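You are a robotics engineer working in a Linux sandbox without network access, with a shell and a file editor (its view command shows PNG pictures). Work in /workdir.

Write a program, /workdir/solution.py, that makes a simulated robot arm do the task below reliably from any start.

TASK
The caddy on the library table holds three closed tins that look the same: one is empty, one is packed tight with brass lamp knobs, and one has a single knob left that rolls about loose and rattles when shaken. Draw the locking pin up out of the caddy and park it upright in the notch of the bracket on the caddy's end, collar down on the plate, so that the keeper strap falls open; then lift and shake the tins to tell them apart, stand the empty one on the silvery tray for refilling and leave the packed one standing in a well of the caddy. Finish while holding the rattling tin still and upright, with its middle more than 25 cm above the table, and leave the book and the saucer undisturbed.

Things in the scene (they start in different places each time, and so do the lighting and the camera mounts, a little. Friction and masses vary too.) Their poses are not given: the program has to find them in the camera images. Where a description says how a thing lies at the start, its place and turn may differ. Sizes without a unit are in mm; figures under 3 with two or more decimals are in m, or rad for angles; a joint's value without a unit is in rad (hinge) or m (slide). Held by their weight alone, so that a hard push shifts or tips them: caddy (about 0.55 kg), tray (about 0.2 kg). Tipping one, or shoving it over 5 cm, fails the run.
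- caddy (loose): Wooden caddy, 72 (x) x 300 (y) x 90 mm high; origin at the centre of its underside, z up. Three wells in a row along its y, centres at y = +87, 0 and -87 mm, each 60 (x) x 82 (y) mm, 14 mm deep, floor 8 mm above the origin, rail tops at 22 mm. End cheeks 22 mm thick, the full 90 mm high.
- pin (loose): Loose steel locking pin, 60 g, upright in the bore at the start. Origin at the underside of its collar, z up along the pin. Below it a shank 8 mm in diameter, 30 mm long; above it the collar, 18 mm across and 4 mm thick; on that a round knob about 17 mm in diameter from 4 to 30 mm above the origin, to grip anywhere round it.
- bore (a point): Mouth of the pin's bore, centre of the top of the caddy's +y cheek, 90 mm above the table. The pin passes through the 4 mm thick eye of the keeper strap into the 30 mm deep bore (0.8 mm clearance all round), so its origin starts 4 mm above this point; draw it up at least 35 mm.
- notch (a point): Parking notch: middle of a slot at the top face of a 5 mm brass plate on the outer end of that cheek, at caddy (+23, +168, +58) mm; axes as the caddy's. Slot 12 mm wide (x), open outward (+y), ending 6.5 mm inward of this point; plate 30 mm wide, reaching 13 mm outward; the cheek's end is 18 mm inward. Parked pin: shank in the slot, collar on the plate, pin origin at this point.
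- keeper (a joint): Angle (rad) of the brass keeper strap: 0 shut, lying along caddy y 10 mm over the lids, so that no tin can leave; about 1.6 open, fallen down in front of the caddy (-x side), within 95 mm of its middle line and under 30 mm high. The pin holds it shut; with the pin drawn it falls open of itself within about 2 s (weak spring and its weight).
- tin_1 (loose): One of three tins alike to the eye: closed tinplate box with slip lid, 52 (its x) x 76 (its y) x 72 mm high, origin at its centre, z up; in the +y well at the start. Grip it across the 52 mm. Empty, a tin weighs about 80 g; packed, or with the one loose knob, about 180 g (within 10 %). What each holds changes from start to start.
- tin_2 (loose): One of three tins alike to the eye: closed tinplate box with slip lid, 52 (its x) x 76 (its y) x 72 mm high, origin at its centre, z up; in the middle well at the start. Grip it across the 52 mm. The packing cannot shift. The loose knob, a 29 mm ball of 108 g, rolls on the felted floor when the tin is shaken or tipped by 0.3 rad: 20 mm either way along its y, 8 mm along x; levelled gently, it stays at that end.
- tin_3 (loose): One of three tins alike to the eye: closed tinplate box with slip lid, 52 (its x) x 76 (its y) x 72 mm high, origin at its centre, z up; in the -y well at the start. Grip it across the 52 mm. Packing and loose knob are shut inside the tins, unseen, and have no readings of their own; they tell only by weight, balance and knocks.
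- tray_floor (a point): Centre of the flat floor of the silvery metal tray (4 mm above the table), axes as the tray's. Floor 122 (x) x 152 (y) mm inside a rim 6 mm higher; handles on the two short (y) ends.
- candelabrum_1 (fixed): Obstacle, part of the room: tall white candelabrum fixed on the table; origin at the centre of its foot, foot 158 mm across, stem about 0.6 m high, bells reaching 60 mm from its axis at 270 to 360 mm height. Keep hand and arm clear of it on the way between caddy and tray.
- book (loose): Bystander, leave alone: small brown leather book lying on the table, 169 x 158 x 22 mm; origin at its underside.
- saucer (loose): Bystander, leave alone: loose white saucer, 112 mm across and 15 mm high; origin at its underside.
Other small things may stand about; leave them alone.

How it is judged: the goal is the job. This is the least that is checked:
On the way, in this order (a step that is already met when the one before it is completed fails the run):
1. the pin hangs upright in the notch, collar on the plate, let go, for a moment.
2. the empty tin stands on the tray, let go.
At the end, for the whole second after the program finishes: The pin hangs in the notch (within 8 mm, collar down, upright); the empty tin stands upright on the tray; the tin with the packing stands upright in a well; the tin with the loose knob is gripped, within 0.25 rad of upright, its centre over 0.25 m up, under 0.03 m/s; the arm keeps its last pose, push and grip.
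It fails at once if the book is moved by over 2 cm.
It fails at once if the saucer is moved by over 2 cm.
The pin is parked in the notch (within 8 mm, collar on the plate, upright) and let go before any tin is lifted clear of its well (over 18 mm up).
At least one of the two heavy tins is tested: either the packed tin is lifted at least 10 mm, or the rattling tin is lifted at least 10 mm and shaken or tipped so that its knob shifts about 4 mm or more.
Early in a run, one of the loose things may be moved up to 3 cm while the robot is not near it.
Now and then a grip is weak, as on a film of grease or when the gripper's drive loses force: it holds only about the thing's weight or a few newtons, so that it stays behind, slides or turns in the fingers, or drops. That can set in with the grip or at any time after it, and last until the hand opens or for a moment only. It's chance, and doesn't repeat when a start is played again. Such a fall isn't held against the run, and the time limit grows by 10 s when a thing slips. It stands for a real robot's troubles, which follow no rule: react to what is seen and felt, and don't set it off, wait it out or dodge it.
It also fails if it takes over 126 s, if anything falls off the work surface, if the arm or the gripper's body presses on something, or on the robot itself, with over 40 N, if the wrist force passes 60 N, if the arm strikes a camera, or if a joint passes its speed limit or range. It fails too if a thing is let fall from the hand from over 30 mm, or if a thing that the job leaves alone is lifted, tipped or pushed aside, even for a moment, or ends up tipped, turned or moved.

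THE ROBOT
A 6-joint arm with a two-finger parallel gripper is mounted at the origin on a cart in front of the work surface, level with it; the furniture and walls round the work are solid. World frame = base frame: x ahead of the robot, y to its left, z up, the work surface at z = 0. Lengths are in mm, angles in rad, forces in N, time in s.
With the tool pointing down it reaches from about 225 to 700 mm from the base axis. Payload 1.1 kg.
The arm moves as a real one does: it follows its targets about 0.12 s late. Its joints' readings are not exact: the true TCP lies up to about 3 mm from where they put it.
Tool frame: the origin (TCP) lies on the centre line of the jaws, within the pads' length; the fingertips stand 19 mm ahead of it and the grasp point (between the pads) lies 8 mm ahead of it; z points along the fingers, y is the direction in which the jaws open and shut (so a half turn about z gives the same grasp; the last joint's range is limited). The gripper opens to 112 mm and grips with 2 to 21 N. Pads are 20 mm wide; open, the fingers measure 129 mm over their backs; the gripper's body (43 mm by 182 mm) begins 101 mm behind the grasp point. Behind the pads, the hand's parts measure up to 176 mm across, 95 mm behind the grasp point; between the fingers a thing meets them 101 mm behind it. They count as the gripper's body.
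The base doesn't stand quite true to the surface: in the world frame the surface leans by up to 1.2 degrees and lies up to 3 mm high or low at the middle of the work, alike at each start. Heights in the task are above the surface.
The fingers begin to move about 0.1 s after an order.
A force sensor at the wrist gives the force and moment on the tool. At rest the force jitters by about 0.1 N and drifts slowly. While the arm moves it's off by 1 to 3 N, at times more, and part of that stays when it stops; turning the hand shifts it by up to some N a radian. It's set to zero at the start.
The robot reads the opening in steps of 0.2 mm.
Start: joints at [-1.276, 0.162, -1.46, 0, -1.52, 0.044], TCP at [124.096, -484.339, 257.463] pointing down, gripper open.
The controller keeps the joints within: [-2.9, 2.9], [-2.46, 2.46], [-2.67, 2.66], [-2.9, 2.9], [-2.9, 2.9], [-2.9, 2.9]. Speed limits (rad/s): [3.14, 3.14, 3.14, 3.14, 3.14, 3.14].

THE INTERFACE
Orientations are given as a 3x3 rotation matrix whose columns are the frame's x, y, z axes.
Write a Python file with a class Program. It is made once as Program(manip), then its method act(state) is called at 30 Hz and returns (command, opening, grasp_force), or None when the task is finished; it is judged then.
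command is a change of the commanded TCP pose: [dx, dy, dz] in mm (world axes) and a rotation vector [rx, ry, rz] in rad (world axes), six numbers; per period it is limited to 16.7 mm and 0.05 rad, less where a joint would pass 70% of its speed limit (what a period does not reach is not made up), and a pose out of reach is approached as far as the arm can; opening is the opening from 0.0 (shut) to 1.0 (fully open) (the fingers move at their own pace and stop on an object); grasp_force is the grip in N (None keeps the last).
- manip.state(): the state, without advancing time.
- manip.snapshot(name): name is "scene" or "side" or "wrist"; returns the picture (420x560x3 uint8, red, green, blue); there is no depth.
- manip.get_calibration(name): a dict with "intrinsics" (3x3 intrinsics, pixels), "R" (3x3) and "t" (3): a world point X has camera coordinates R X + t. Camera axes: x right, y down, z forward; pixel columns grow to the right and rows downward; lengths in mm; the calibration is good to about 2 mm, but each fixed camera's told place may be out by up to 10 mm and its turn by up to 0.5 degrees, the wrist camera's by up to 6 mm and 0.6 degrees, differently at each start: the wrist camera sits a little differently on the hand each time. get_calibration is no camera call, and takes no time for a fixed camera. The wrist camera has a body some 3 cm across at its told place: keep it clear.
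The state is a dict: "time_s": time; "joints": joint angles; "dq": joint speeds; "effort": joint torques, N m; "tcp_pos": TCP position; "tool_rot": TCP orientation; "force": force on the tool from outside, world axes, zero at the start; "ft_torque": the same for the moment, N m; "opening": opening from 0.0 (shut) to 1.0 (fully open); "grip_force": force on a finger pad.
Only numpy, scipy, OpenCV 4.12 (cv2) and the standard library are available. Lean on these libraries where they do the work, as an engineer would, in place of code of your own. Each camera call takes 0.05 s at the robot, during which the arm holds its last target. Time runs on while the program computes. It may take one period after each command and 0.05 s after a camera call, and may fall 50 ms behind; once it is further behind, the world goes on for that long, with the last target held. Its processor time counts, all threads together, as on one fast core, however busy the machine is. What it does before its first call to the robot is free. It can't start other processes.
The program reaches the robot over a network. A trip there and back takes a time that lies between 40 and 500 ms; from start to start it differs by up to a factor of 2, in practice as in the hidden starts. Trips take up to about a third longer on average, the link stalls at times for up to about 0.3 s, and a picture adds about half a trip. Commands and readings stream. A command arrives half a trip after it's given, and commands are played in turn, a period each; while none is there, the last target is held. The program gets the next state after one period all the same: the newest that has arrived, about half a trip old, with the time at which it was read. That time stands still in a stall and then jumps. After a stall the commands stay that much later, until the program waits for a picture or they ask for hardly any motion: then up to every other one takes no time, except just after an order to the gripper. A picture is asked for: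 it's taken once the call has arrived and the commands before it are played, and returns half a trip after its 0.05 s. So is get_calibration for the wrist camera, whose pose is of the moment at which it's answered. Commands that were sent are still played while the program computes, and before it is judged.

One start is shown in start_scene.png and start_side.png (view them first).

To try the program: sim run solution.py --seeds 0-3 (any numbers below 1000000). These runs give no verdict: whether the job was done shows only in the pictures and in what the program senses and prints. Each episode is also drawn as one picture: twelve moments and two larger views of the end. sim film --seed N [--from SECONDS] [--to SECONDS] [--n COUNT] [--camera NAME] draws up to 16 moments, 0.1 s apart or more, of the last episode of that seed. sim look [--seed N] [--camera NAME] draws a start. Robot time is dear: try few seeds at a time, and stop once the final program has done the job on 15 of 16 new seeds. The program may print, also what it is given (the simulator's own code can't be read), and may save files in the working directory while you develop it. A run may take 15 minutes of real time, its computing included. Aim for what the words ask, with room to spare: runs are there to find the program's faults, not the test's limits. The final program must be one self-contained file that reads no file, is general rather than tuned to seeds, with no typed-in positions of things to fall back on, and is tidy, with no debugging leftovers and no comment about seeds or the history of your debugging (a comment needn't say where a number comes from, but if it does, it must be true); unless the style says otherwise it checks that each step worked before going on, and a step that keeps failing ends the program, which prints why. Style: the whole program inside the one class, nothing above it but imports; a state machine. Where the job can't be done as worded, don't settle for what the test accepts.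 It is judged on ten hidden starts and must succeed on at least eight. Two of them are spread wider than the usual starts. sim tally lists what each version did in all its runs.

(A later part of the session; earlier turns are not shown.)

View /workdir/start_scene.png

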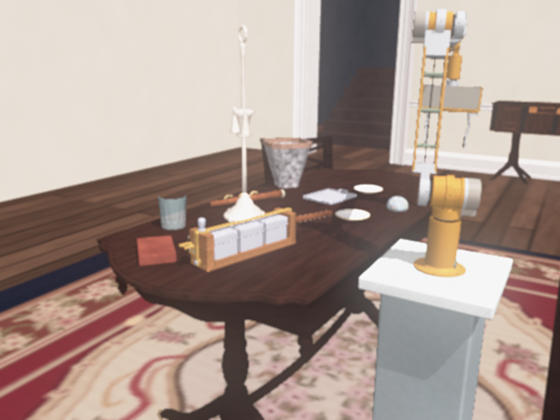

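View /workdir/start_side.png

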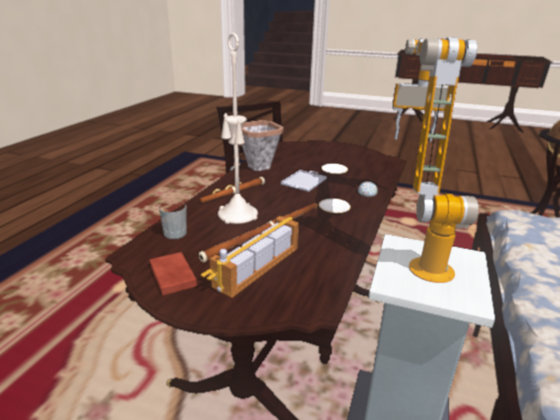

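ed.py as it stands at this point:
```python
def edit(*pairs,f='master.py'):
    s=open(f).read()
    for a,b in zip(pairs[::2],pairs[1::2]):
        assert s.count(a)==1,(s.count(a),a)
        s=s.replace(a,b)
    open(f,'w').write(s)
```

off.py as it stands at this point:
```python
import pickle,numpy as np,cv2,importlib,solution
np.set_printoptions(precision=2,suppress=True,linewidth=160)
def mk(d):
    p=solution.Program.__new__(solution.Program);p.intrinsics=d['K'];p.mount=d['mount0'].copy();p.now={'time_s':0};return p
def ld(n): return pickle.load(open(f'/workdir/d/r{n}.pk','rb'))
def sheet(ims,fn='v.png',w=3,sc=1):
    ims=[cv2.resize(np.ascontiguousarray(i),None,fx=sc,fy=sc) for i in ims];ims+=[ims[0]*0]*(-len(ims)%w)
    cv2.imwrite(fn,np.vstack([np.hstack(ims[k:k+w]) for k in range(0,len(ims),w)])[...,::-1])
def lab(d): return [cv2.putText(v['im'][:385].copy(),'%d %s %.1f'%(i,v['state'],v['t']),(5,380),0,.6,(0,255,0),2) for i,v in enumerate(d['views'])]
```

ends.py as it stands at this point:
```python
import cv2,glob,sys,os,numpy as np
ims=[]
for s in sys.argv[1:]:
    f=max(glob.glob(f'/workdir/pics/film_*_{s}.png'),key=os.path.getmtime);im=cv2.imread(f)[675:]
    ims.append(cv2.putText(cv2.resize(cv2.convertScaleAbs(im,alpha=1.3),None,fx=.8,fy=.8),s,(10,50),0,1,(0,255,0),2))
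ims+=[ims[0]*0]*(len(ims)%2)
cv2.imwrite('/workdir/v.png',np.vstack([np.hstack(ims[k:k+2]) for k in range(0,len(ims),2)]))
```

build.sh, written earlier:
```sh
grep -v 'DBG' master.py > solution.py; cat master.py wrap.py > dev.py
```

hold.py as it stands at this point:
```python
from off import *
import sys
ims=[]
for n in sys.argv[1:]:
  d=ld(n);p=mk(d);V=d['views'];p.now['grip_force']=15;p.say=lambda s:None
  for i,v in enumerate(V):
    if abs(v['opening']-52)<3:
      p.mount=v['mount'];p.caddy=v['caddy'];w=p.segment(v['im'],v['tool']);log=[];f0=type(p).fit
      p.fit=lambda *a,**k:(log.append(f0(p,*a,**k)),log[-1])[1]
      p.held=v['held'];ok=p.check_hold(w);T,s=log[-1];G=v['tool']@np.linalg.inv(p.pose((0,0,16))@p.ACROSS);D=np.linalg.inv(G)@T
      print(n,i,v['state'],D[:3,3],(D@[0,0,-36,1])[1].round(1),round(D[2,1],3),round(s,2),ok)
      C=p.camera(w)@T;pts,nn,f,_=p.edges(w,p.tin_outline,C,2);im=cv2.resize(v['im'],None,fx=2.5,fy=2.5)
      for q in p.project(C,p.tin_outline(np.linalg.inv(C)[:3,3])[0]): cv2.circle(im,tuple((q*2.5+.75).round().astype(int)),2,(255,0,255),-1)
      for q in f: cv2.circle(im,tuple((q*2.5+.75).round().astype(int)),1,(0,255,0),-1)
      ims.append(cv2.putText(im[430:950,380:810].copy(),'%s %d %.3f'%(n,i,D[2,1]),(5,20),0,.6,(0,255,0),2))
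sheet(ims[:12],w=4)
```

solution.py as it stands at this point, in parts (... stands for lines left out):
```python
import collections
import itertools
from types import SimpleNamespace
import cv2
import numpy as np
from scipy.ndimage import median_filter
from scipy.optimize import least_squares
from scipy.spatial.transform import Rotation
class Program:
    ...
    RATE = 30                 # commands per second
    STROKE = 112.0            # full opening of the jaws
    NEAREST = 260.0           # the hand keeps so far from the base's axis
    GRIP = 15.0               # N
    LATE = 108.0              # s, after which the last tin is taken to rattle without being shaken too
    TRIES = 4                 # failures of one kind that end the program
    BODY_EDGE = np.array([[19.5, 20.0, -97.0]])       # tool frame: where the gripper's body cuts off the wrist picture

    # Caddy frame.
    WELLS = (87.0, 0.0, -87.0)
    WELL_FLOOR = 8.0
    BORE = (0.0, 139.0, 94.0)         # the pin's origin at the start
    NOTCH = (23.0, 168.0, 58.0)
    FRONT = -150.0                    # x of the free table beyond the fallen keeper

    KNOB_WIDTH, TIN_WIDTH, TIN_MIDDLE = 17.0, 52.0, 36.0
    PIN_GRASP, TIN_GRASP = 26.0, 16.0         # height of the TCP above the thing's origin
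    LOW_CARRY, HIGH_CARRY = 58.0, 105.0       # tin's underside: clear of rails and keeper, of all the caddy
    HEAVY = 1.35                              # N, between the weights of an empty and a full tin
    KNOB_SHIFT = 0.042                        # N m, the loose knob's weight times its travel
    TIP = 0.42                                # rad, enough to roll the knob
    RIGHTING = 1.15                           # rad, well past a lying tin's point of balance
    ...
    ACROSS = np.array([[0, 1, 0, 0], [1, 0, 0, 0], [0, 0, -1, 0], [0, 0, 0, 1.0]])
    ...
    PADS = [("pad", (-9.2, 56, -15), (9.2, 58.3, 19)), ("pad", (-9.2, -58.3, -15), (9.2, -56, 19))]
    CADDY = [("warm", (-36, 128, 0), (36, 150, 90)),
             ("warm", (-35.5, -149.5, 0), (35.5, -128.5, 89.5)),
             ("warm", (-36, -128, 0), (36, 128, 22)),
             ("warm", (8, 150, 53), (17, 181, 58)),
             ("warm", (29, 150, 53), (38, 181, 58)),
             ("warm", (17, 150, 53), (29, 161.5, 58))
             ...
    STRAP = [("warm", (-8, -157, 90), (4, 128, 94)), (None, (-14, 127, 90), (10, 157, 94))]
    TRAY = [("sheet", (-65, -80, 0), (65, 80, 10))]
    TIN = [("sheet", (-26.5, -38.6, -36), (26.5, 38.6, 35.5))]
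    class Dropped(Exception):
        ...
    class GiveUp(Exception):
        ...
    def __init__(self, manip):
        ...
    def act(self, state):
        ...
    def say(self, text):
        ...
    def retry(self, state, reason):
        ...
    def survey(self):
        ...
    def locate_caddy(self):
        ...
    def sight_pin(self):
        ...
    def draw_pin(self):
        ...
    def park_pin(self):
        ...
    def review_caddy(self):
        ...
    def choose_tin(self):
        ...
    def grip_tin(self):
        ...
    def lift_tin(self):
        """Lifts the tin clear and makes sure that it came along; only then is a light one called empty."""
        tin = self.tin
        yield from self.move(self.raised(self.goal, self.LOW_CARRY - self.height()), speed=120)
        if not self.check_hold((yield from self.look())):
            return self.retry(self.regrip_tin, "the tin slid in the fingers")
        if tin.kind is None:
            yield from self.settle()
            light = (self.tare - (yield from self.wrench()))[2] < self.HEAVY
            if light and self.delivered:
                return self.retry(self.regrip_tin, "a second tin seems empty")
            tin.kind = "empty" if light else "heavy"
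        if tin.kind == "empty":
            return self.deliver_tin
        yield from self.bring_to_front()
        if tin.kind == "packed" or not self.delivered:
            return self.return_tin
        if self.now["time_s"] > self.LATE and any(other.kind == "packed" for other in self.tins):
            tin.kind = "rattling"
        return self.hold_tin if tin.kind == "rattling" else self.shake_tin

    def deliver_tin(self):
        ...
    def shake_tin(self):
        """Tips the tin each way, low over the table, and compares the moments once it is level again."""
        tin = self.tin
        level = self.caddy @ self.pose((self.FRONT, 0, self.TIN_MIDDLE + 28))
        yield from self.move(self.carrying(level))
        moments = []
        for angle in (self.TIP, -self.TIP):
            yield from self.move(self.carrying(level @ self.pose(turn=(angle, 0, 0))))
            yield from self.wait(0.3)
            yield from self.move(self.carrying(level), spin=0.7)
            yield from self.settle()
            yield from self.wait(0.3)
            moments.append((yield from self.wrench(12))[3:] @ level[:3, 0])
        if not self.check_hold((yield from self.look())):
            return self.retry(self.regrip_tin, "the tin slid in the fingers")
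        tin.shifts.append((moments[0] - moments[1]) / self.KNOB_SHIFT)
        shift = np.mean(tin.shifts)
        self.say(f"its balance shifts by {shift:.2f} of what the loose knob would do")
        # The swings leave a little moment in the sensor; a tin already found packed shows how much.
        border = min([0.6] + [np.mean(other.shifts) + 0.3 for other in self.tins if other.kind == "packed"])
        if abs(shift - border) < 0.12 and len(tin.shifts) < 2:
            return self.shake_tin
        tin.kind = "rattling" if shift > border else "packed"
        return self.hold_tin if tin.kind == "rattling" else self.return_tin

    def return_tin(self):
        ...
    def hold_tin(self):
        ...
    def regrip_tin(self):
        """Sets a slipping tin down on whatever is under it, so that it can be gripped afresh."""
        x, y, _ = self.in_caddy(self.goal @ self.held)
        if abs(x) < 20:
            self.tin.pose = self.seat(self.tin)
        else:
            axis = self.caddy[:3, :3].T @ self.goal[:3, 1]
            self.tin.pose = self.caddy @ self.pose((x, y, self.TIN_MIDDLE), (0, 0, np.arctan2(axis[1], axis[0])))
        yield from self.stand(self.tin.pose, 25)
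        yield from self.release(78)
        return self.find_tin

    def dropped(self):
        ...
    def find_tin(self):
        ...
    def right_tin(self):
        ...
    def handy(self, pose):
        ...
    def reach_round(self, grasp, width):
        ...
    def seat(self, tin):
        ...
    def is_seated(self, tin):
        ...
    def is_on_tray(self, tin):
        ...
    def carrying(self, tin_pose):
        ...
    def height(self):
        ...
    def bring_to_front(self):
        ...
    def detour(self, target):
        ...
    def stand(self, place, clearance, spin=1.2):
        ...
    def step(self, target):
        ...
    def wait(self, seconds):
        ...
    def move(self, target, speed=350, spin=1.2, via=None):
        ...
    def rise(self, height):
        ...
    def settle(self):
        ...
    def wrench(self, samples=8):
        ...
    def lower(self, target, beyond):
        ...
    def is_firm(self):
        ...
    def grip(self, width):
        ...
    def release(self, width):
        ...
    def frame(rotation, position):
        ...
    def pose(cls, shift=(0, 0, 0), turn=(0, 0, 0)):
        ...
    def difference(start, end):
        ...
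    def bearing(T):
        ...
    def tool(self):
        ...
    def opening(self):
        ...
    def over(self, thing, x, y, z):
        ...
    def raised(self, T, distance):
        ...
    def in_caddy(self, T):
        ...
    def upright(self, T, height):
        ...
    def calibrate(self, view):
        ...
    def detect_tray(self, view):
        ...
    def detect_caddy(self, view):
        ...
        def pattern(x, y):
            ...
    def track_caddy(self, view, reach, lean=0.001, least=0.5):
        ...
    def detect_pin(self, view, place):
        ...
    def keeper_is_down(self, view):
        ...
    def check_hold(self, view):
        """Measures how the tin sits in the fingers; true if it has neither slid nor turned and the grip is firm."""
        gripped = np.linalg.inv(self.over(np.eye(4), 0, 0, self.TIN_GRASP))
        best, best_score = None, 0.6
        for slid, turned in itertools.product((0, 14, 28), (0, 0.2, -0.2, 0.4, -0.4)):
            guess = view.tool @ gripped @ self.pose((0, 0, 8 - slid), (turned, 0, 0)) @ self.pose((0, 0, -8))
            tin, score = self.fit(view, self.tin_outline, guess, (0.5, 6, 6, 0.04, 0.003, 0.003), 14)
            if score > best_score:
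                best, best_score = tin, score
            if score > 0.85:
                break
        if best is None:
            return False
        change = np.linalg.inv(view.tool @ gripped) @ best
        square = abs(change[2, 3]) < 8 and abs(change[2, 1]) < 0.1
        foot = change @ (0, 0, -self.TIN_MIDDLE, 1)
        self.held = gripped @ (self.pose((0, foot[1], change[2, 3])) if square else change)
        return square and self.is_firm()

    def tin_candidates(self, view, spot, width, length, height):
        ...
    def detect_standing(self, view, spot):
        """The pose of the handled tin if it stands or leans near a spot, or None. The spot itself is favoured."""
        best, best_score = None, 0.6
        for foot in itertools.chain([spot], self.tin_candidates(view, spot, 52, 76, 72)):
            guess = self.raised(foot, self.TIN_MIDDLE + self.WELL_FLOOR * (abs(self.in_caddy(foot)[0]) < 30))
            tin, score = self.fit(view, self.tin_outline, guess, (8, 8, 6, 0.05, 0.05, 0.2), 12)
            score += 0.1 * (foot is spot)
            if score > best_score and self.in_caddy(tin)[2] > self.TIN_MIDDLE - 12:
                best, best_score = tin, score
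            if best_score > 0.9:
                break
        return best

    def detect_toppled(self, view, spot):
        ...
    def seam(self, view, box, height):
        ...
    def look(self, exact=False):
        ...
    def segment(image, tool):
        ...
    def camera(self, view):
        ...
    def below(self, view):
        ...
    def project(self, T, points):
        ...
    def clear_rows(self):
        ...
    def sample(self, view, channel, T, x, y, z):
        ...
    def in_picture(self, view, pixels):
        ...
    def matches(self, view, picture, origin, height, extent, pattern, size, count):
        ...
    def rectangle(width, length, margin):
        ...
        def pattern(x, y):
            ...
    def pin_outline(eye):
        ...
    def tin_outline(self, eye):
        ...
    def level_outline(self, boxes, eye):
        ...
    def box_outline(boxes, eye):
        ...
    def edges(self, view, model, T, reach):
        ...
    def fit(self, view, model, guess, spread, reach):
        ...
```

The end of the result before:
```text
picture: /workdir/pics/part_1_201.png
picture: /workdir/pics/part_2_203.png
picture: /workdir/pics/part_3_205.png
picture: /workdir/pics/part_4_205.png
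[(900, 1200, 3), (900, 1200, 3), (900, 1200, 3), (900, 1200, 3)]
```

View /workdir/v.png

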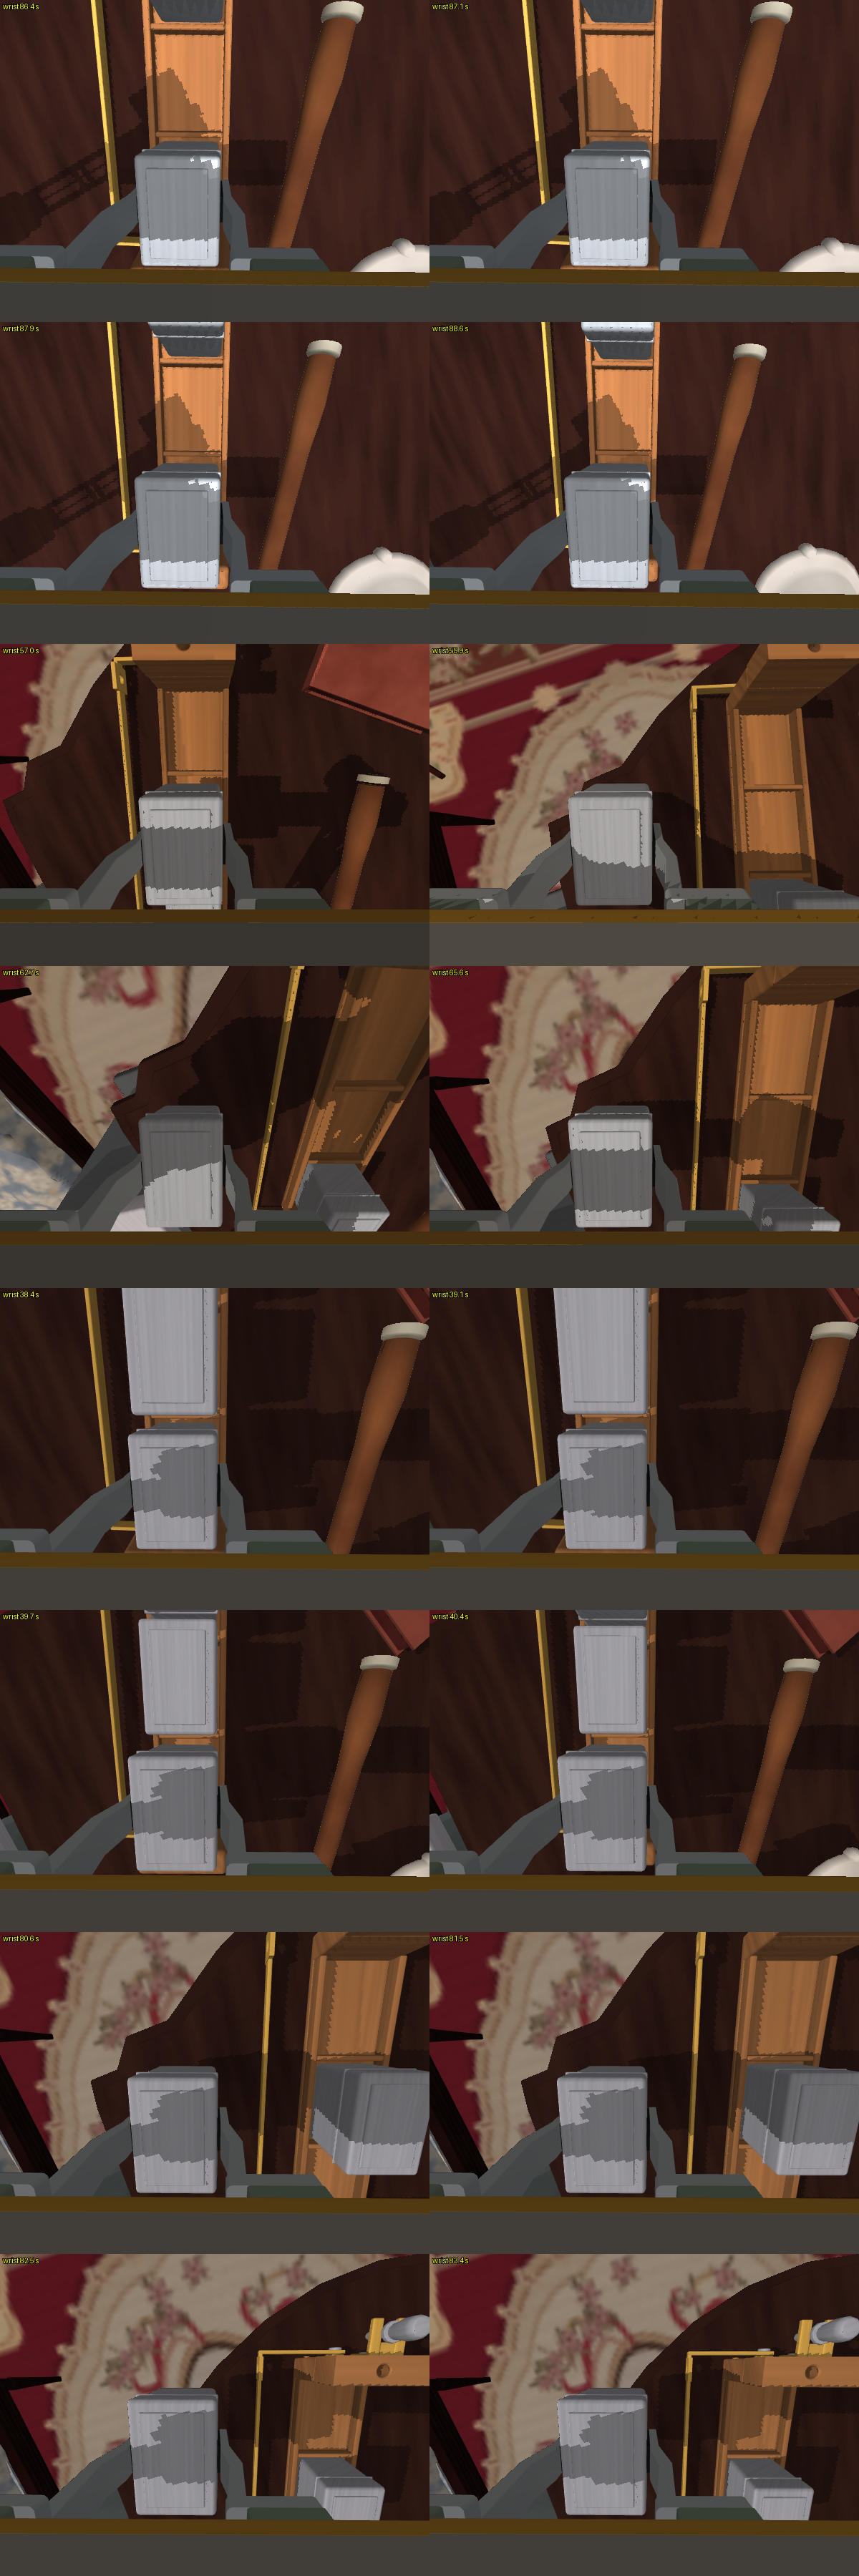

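```bash
cd /workdir; sim run dev.py --seeds 205 | grep -v -e 'DBG pads' -e 'DBG caddy' -e 'DBG tray' -e 'DBG knob'
```

```text
seed 205: ran (115.98 s, 0.56 s of it while the program computed)
  peaks (forces smoothed over 0.04 s; joint_speed as a share of its limit): {'wrist_N': 6.69, 'joint_speed': 0.53}
  printed:
     19.1 s: DBG gap 0.1 [1.4 1.6 1.9]
     22.2 s: pin parked, keeper open
     27.8 s: the tin from the well at +87 mm pulls 1.78 N
     32.4 s: DBG !!! weak=True gf=9.0 in grip_tin
     33.1 s: the tin from the well at +0 mm pulls 0.80 N
     33.6 s: DBG !!! weak=False gf=7.6 in grip_tin
     34.1 s: no firm grip on the tin; trying again
     36.0 s: DBG tin [ 2.5  1.7 42.5] [-0.    0.01  1.  ] 1.00
     36.0 s: the tin from the well at +0 mm must be taken again; trying again
     40.2 s: the tin from the well at +0 mm pulls 1.69 N
     45.7 s: the tin from the well at -87 mm pulls 1.07 N
     47.0 s: DBG hold [-0.  -2.6  0.5] 0.121 0.88
     47.0 s: the tin slid in the fingers; trying again
     50.0 s: DBG gap 5.2 [2.1 3.3 4.6]
     52.7 s: DBG tin [ -0.3 -86.4  40.3] [0.02 0.03 1.  ] 1.00
     52.7 s: the tin from the well at -87 mm must be taken again; trying again
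     56.8 s: the tin from the well at -87 mm pulls 1.11 N
     58.0 s: DBG hold [ 0.   2.  -0.6] 0.008 0.98
     64.0 s: DBG hold [-0.  2. -1.] 0.015 0.98
     67.6 s: DBG gap 1.6 [1.3 1.7 1.9]
     70.1 s: DBG tin [ 156.8 -655.    41.4] [0.07 0.03 1.  ] 0.77
     70.1 s: DBG tin [ 230.  -791.    55.9] [0.04 0.01 1.  ] 0.22
     70.1 s: DBG tin [  57.2 -527.8   36. ] [0.01 0.02 1.  ] 0.00
     70.1 s: DBG tin [ 236.6 -780.1   36. ] [0.01 0.02 1.  ] 0.00
     70.1 s: DBG tin [ 221.8 -797.7   42.6] [0.04 0.01 1.  ] 0.20
     70.1 s: DBG tin [  52.1 -704.5   40.7] [0.01 0.02 1.  ] 0.19
     70.1 s: DBG tin [  76.6 -527.5   46.7] [0.02 0.   1.  ] 0.33
     70.1 s: DBG tin [  64.4 -516.    48.4] [0.02 0.02 1.  ] 0.47
     70.1 s: DBG tin [  71.2 -696.1   46.9] [-0.03  0.02  1.  ] 0.47
     70.1 s: DBG tin [ 163.7 -612.    36.3] [0.02 0.03 1.  ] 0.58
     70.1 s: DBG tin [ 138.9 -639.1   50.9] [ 0.01 -0.    1.  ] 0.67
     70.1 s: the empty tin stands on the tray
     77.5 s: the tin from the well at +87 mm pulls 1.65 N
     78.8 s: DBG hold [ 0.2 -0.4  0.6] -0.004 1.00
     87.9 s: DBG hold [0.  0.4 0.1] 0.000 1.00
     87.9 s: its balance shifts by 0.03 of what the loose knob would do
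     90.0 s: DBG hold [-0.   0.4 -0.1] -0.006 1.00
     94.7 s: DBG gap -0.0 [1.3 1.9 2.8]
     97.1 s: DBG tin [ 0.7 86.8 42. ] [0.01 0.04 1.  ] 1.00
     97.1 s: the packed tin is back in its well
    102.4 s: the tin from the well at +0 mm pulls 1.81 N
    103.7 s: DBG hold [ 0.1  2.  -0.1] 0.008 1.00
    112.7 s: DBG hold [ 0.   2.  -0.1] 0.014 0.98
    112.7 s: its balance shifts by 1.15 of what the loose knob would do
    114.5 s: DBG hold [ 0.   1.9 -0.4] 0.016 0.98
    114.5 s: holding the rattling tin: done
    /workdir/d/r252957.pk mount shift [-5.04  2.76  3.58]
seed 205 drawn, picture: /workdir/pics/film_39_205.png
1 run
```

```bash
cd /workdir; python3 hold.py 252957
```

View /workdir/v.png

```text
252957 8 lift_tin [-0.04 -2.65  0.52] 1.7 0.121 0.88 False
252957 10 lift_tin [ 0.04  2.   -0.59] 2.3 0.008 0.98 True
252957 11 deliver_tin [-0.01  1.95 -1.02] 2.5 0.015 0.98 True
252957 14 lift_tin [ 0.16 -0.41  0.55] -0.5 -0.004 1.0 True
252957 15 shake_tin [0.   0.4  0.09] 0.4 0.0 1.0 True
252957 16 return_tin [-0.    0.43 -0.08] 0.2 -0.006 1.0 True
252957 19 lift_tin [ 0.06  1.97 -0.13] 2.3 0.008 1.0 True
252957 20 shake_tin [ 0.04  1.98 -0.09] 2.5 0.014 0.98 True
252957 21 hold_tin [ 0.04  1.95 -0.37] 2.5 0.016 0.98 True
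```

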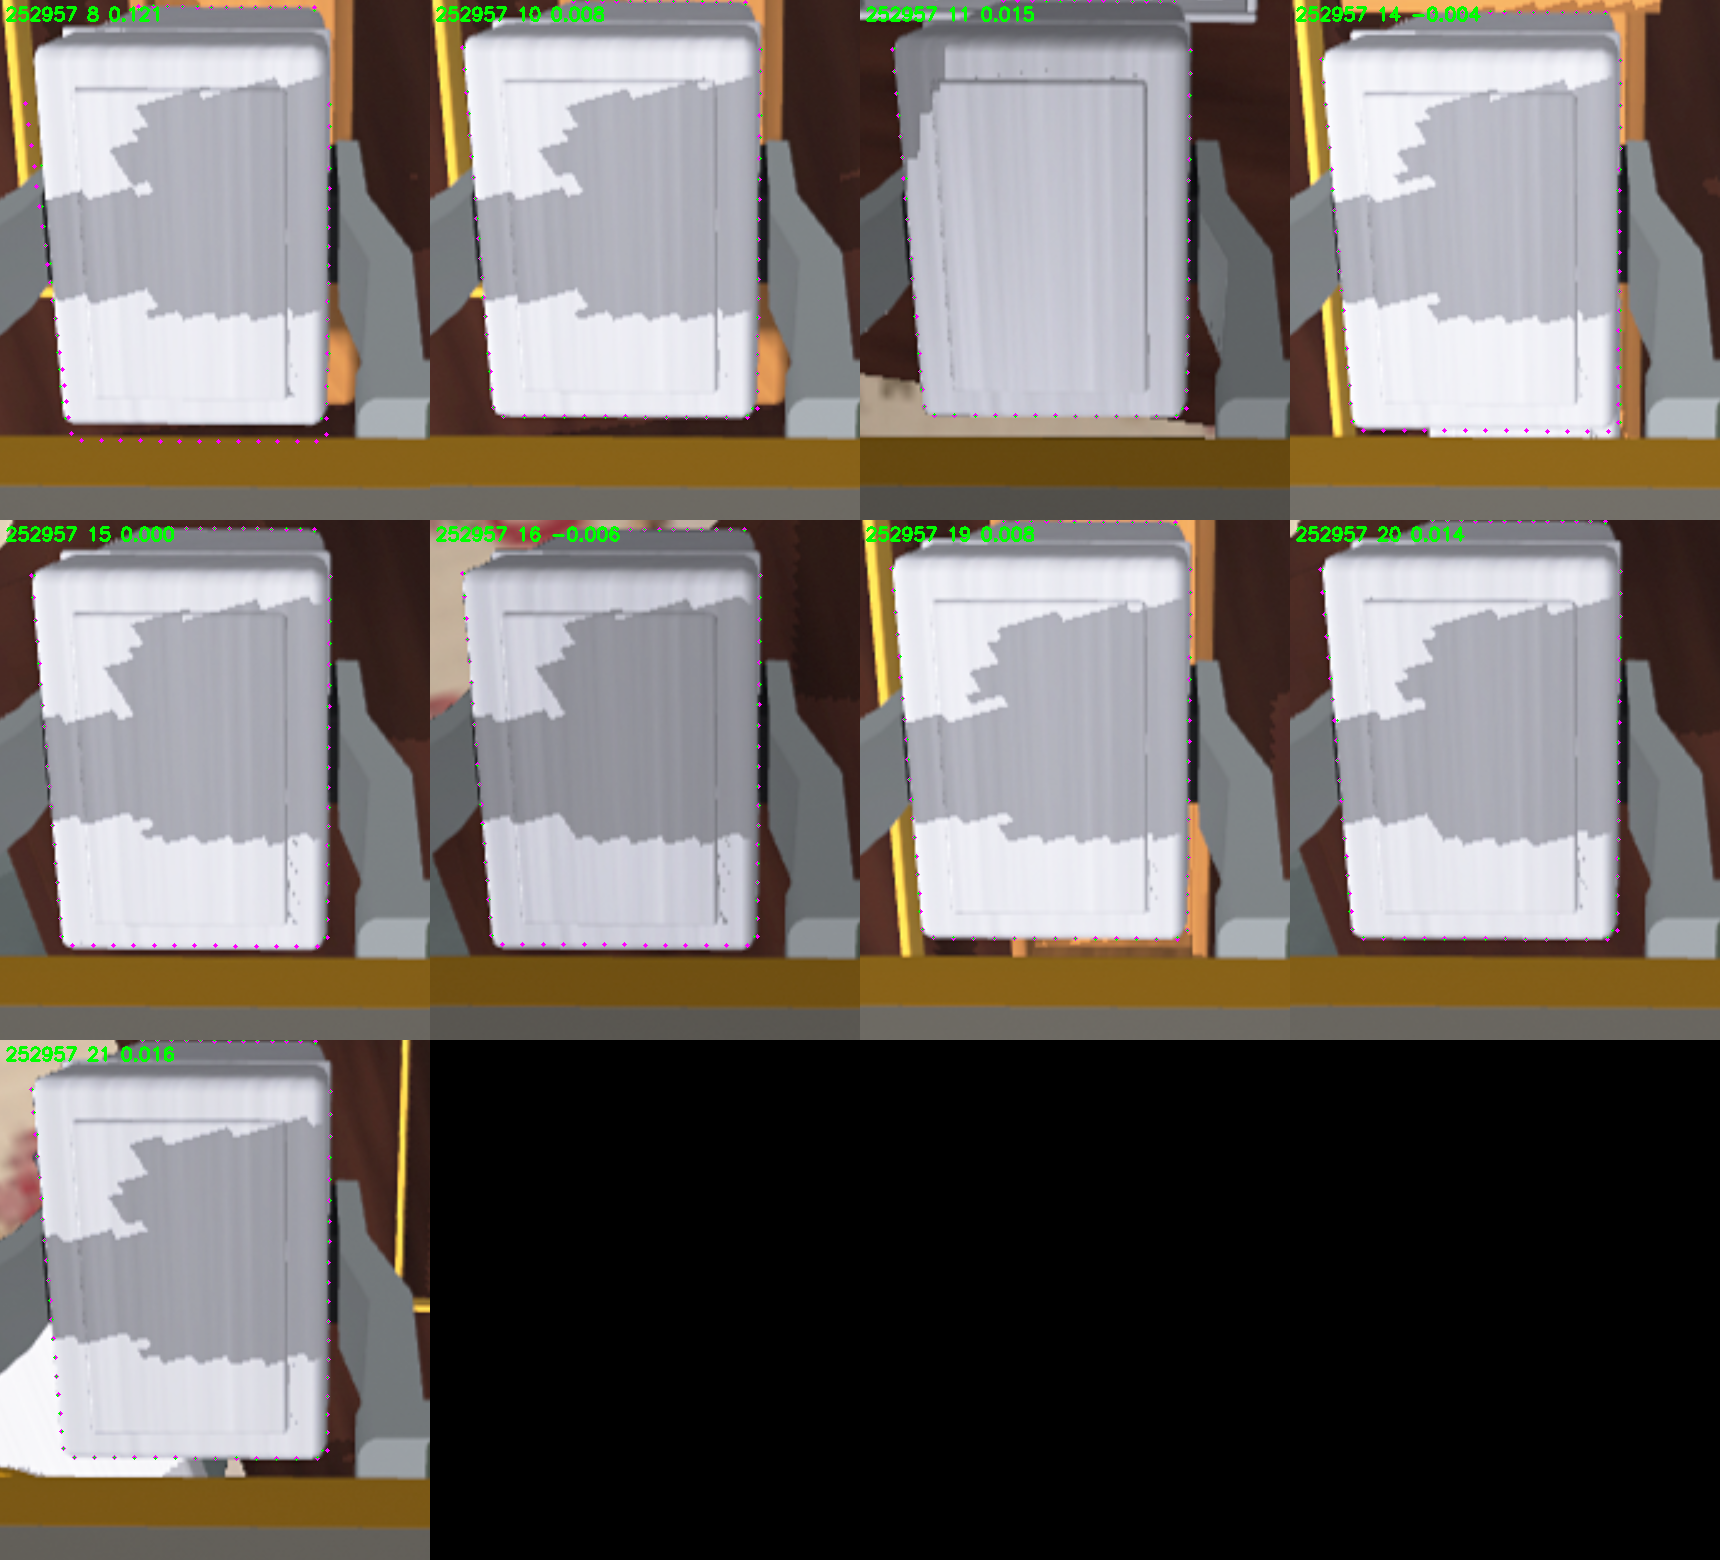

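```bash
cd /workdir; python3 - <<'E'
from ed import edit
edit('''        best, best_score = None, 0.6
        for slid, turned in itertools.product((0, 14, 28), (0, 0.2, -0.2, 0.4, -0.4)):
            guess = view.tool @ gripped @ self.pose((0, 0, 8 - slid), (turned, 0, 0)) @ self.pose((0, 0, -8))
            tin, score = self.fit(view, self.tin_outline, guess, (0.5, 6, 6, 0.04, 0.003, 0.003), 14)
            if score > best_score:
                best, best_score = tin, score
            if score > 0.85:
                break
        if best is None:
            return False
''','''        best, best_score = self.fit(view, self.tin_outline, view.tool @ gripped, (0.5, 3, 2, 0.005, 0.003, 0.003), 8)
        if best_score < 0.8:
            for slid, turned in itertools.product((0, 14, 28), (0, 0.2, -0.2, 0.4, -0.4)):
                guess = view.tool @ gripped @ self.pose((0, 0, 8 - slid), (turned, 0, 0)) @ self.pose((0, 0, -8))
                tin, score = self.fit(view, self.tin_outline, guess, (0.5, 6, 6, 0.04, 0.003, 0.003), 14)
                if score > best_score + 0.05:
                    best, best_score = tin, score
        if best_score < 0.6:
            return False
''','FRONT = -150.0 ','FRONT = -140.0 ',
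'''            axis = self.caddy[:3, :3].T @ self.goal[:3, 1]
''','''            if x < -110 and abs(y) < 100:
                y = 0       # the middle of the front is furthest from the table's end
            axis = self.caddy[:3, :3].T @ self.goal[:3, 1]
''','Sets a slipping tin down on whatever is under it, so','Sets a slipping tin down in its well or on the table, so')
s=open('master.py').read().replace('"the tin slid in the fingers"','"the tin is not held firm and square"');open('master.py','w').write(s)
E
sh build.sh; sed -i 's/T,s=log\[-1\];/T,s=max(log,key=lambda x:x[1]) if len(log)>1 else log[0];/; s/round(s,2),ok/round(s,2),ok,round(log[0][1],2)/' hold.py
python3 hold.py 252957 231700 231787 231661 231758 229495 229690 235166 237419 241082 241794 > h.txt; wc -l h.txt; awk '{print $NF, $0}' h.txt | sort -n | head -8; grep False h.txt
# synthetic check that real turns are still noticed: re-project the lid plane as if the tin had turned
python3 - <<'E'
from off import *
for n,i in((252957,15),(231700,12),(229690,15)):
  d=ld(n);p=mk(d);v=d['views'][i];p.mount=v['mount'];p.now['grip_force']=15;G=p.mount@np.linalg.inv(p.pose((0,0,16))@p.ACROSS)
  H=lambda T:d['K']@(T@p.pose((0,0,35.5)))[:3,[0,1,3]]
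  r=[]
  for a in(-.3,-.2,-.12,.12,.2,.3):
    T=G@p.pose((0,0,8),(a,0,0))@p.pose((0,0,-8));im=cv2.warpPerspective(v['im'],H(T)@np.linalg.inv(H(G)),(560,420));r.append(bool(p.check_hold(p.segment(im,v['tool']))))
  print(r)
E
```

```text
88 h.txt
0.39 235166 7 lift_tin [  1.16 -11.36 -54.21] -6.3 0.14 0.64 False 0.39
0.44 235166 16 shake_tin [ -0.19   1.75 -28.16] 4.5 0.075 1.0 False 0.44
0.83 235166 9 lift_tin [-0.27  0.94 -2.36] 0.8 -0.005 0.83 True 0.83
0.86 252957 8 lift_tin [ 0.06  0.7  -0.57] 0.7 0.001 0.86 True 0.86
0.88 229495 12 lift_tin [ 0.22  1.57 -0.28] 1.6 0.001 0.88 True 0.88
0.92 229690 14 lift_tin [-0.    0.39 -0.48] 0.5 0.002 0.92 True 0.92
0.94 237419 7 lift_tin [ 0.05  1.13 -0.28] 1.2 0.002 0.94 True 0.94
0.95 229495 8 lift_tin [ 0.14  0.38 -0.59] 0.3 -0.002 0.95 True 0.95
235166 7 lift_tin [  1.16 -11.36 -54.21] -6.3 0.14 0.64 False 0.39
235166 16 shake_tin [ -0.19   1.75 -28.16] 4.5 0.075 1.0 False 0.44
[False, True, True, True, False, False]
[False, True, True, True, True, False]
[False, True, True, True, False, False]
```

```bash
cd /workdir; md5sum solution.py; grep -c DBG solution.py; sim run solution.py --seeds 300-303 | grep -v -e drawn -e printed; sim run solution.py --seeds 304-307 | grep -v -e drawn -e printed; python3 ends.py 300 301 302 303 304 305 306 307
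```

View /workdir/v.png

```text
512b618c9d838a20c03ee3502510f1ec  solution.py
0
seed 300: ran (93.82 s, 0.4 s of it while the program computed)
  peaks (forces smoothed over 0.04 s; joint_speed as a share of its limit): {'wrist_N': 6.48, 'joint_speed': 0.44}
     21.2 s: pin parked, keeper open
     26.3 s: the tin from the well at +87 mm pulls 1.83 N
     31.5 s: the tin from the well at +0 mm pulls 1.94 N
     36.6 s: the tin from the well at -87 mm pulls 0.75 N
     49.5 s: the empty tin stands on the tray
     56.8 s: the tin from the well at +87 mm pulls 1.65 N
     67.0 s: its balance shifts by 0.12 of what the loose knob would do
     75.8 s: the packed tin is back in its well
     80.8 s: the tin from the well at +0 mm pulls 1.58 N
     90.6 s: its balance shifts by 1.05 of what the loose knob would do
     92.3 s: holding the rattling tin: done
seed 301: ran (94.37 s, 0.56 s of it while the program computed)
  peaks (forces smoothed over 0.04 s; joint_speed as a share of its limit): {'wrist_N': 7.95, 'joint_speed': 0.41}
     21.6 s: pin parked, keeper open
     27.2 s: the tin from the well at +87 mm pulls 1.76 N
     32.6 s: the tin from the well at +0 mm pulls 1.67 N
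     37.9 s: the tin from the well at -87 mm pulls 0.93 N
     49.7 s: the empty tin stands on the tray
     56.7 s: the tin from the well at +87 mm pulls 1.90 N
     66.9 s: its balance shifts by -0.04 of what the loose knob would do
     76.0 s: the packed tin is back in its well
     81.0 s: the tin from the well at +0 mm pulls 1.82 N
     91.1 s: its balance shifts by 0.94 of what the loose knob would do
     92.9 s: holding the rattling tin: done
seed 302: ran (79.58 s, 0.37 s of it while the program computed)
  peaks (forces smoothed over 0.04 s; joint_speed as a share of its limit): {'wrist_N': 6.81, 'joint_speed': 0.45}
     24.6 s: pin parked, keeper open
     30.8 s: the tin from the well at +87 mm pulls 1.74 N
     37.0 s: the tin from the well at +0 mm pulls 1.76 N
     43.1 s: the tin from the well at -87 mm pulls 0.86 N
     57.0 s: the empty tin stands on the tray
     65.0 s: the tin from the well at +87 mm pulls 1.77 N
     75.8 s: its balance shifts by 1.03 of what the loose knob would do
     77.9 s: holding the rattling tin: done
seed 303: ran (82.95 s, 0.52 s of it while the program computed)
  peaks (forces smoothed over 0.04 s; joint_speed as a share of its limit): {'wrist_N': 7.01, 'joint_speed': 0.5}
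     21.6 s: pin parked, keeper open
     26.8 s: the tin from the well at +87 mm pulls 0.97 N
     40.8 s: the empty tin stands on the tray
     47.8 s: the tin from the well at +0 mm pulls 1.76 N
     57.7 s: the tin is not held firm and square; trying again
     63.4 s: the tin from the well at +0 mm must be taken again; trying again
     70.6 s: the tin from the well at +0 mm pulls 1.68 N
     79.7 s: its balance shifts by 0.91 of what the loose knob would do
     81.5 s: holding the rattling tin: done
4 run
seed 304: ran (60.17 s, 0.39 s of it while the program computed)
  peaks (forces smoothed over 0.04 s; joint_speed as a share of its limit): {'wrist_N': 4.99, 'joint_speed': 0.41}
     21.6 s: pin parked, keeper open
     26.8 s: the tin from the well at +87 mm pulls 0.98 N
     40.1 s: the empty tin stands on the tray
     47.1 s: the tin from the well at +0 mm pulls 1.90 N
     56.9 s: its balance shifts by 0.84 of what the loose knob would do
     58.7 s: holding the rattling tin: done
seed 305: ran (63.23 s, 0.81 s of it while the program computed)
  peaks (forces smoothed over 0.04 s; joint_speed as a share of its limit): {'wrist_N': 5.66, 'joint_speed': 0.41}
     22.2 s: pin parked, keeper open
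     27.5 s: the tin from the well at +87 mm pulls 0.78 N
     42.4 s: the empty tin stands on the tray
     49.8 s: the tin from the well at +0 mm pulls 1.80 N
     59.9 s: its balance shifts by 1.06 of what the loose knob would do
     61.7 s: holding the rattling tin: done
seed 306: ran (104.05 s, 0.54 s of it while the program computed)
  peaks (forces smoothed over 0.04 s; joint_speed as a share of its limit): {'wrist_N': 8.11, 'joint_speed': 0.46}
     24.4 s: pin parked, keeper open
     30.2 s: the tin from the well at +87 mm pulls 2.14 N
     36.1 s: the tin from the well at +0 mm pulls 1.78 N
     41.9 s: the tin from the well at -87 mm pulls 0.70 N
     55.3 s: the empty tin stands on the tray
     63.1 s: the tin from the well at +87 mm pulls 1.93 N
     73.8 s: its balance shifts by 0.14 of what the loose knob would do
     84.0 s: the packed tin is back in its well
     89.7 s: the tin from the well at +0 mm pulls 1.91 N
    100.4 s: its balance shifts by 0.99 of what the loose knob would do
    102.4 s: holding the rattling tin: done
seed 307: ran (77.38 s, 0.4 s of it while the program computed)
  peaks (forces smoothed over 0.04 s; joint_speed as a share of its limit): {'wrist_N': 7.13, 'joint_speed': 0.45}
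     24.2 s: pin parked, keeper open
     30.1 s: the tin from the well at +87 mm pulls 1.75 N
     35.9 s: the tin from the well at +0 mm pulls 1.69 N
     41.7 s: the tin from the well at -87 mm pulls 1.05 N
     55.5 s: the empty tin stands on the tray
     63.0 s: the tin from the well at +87 mm pulls 2.09 N
     73.8 s: its balance shifts by 1.11 of what the loose knob would do
     75.7 s: holding the rattling tin: done
4 run
```

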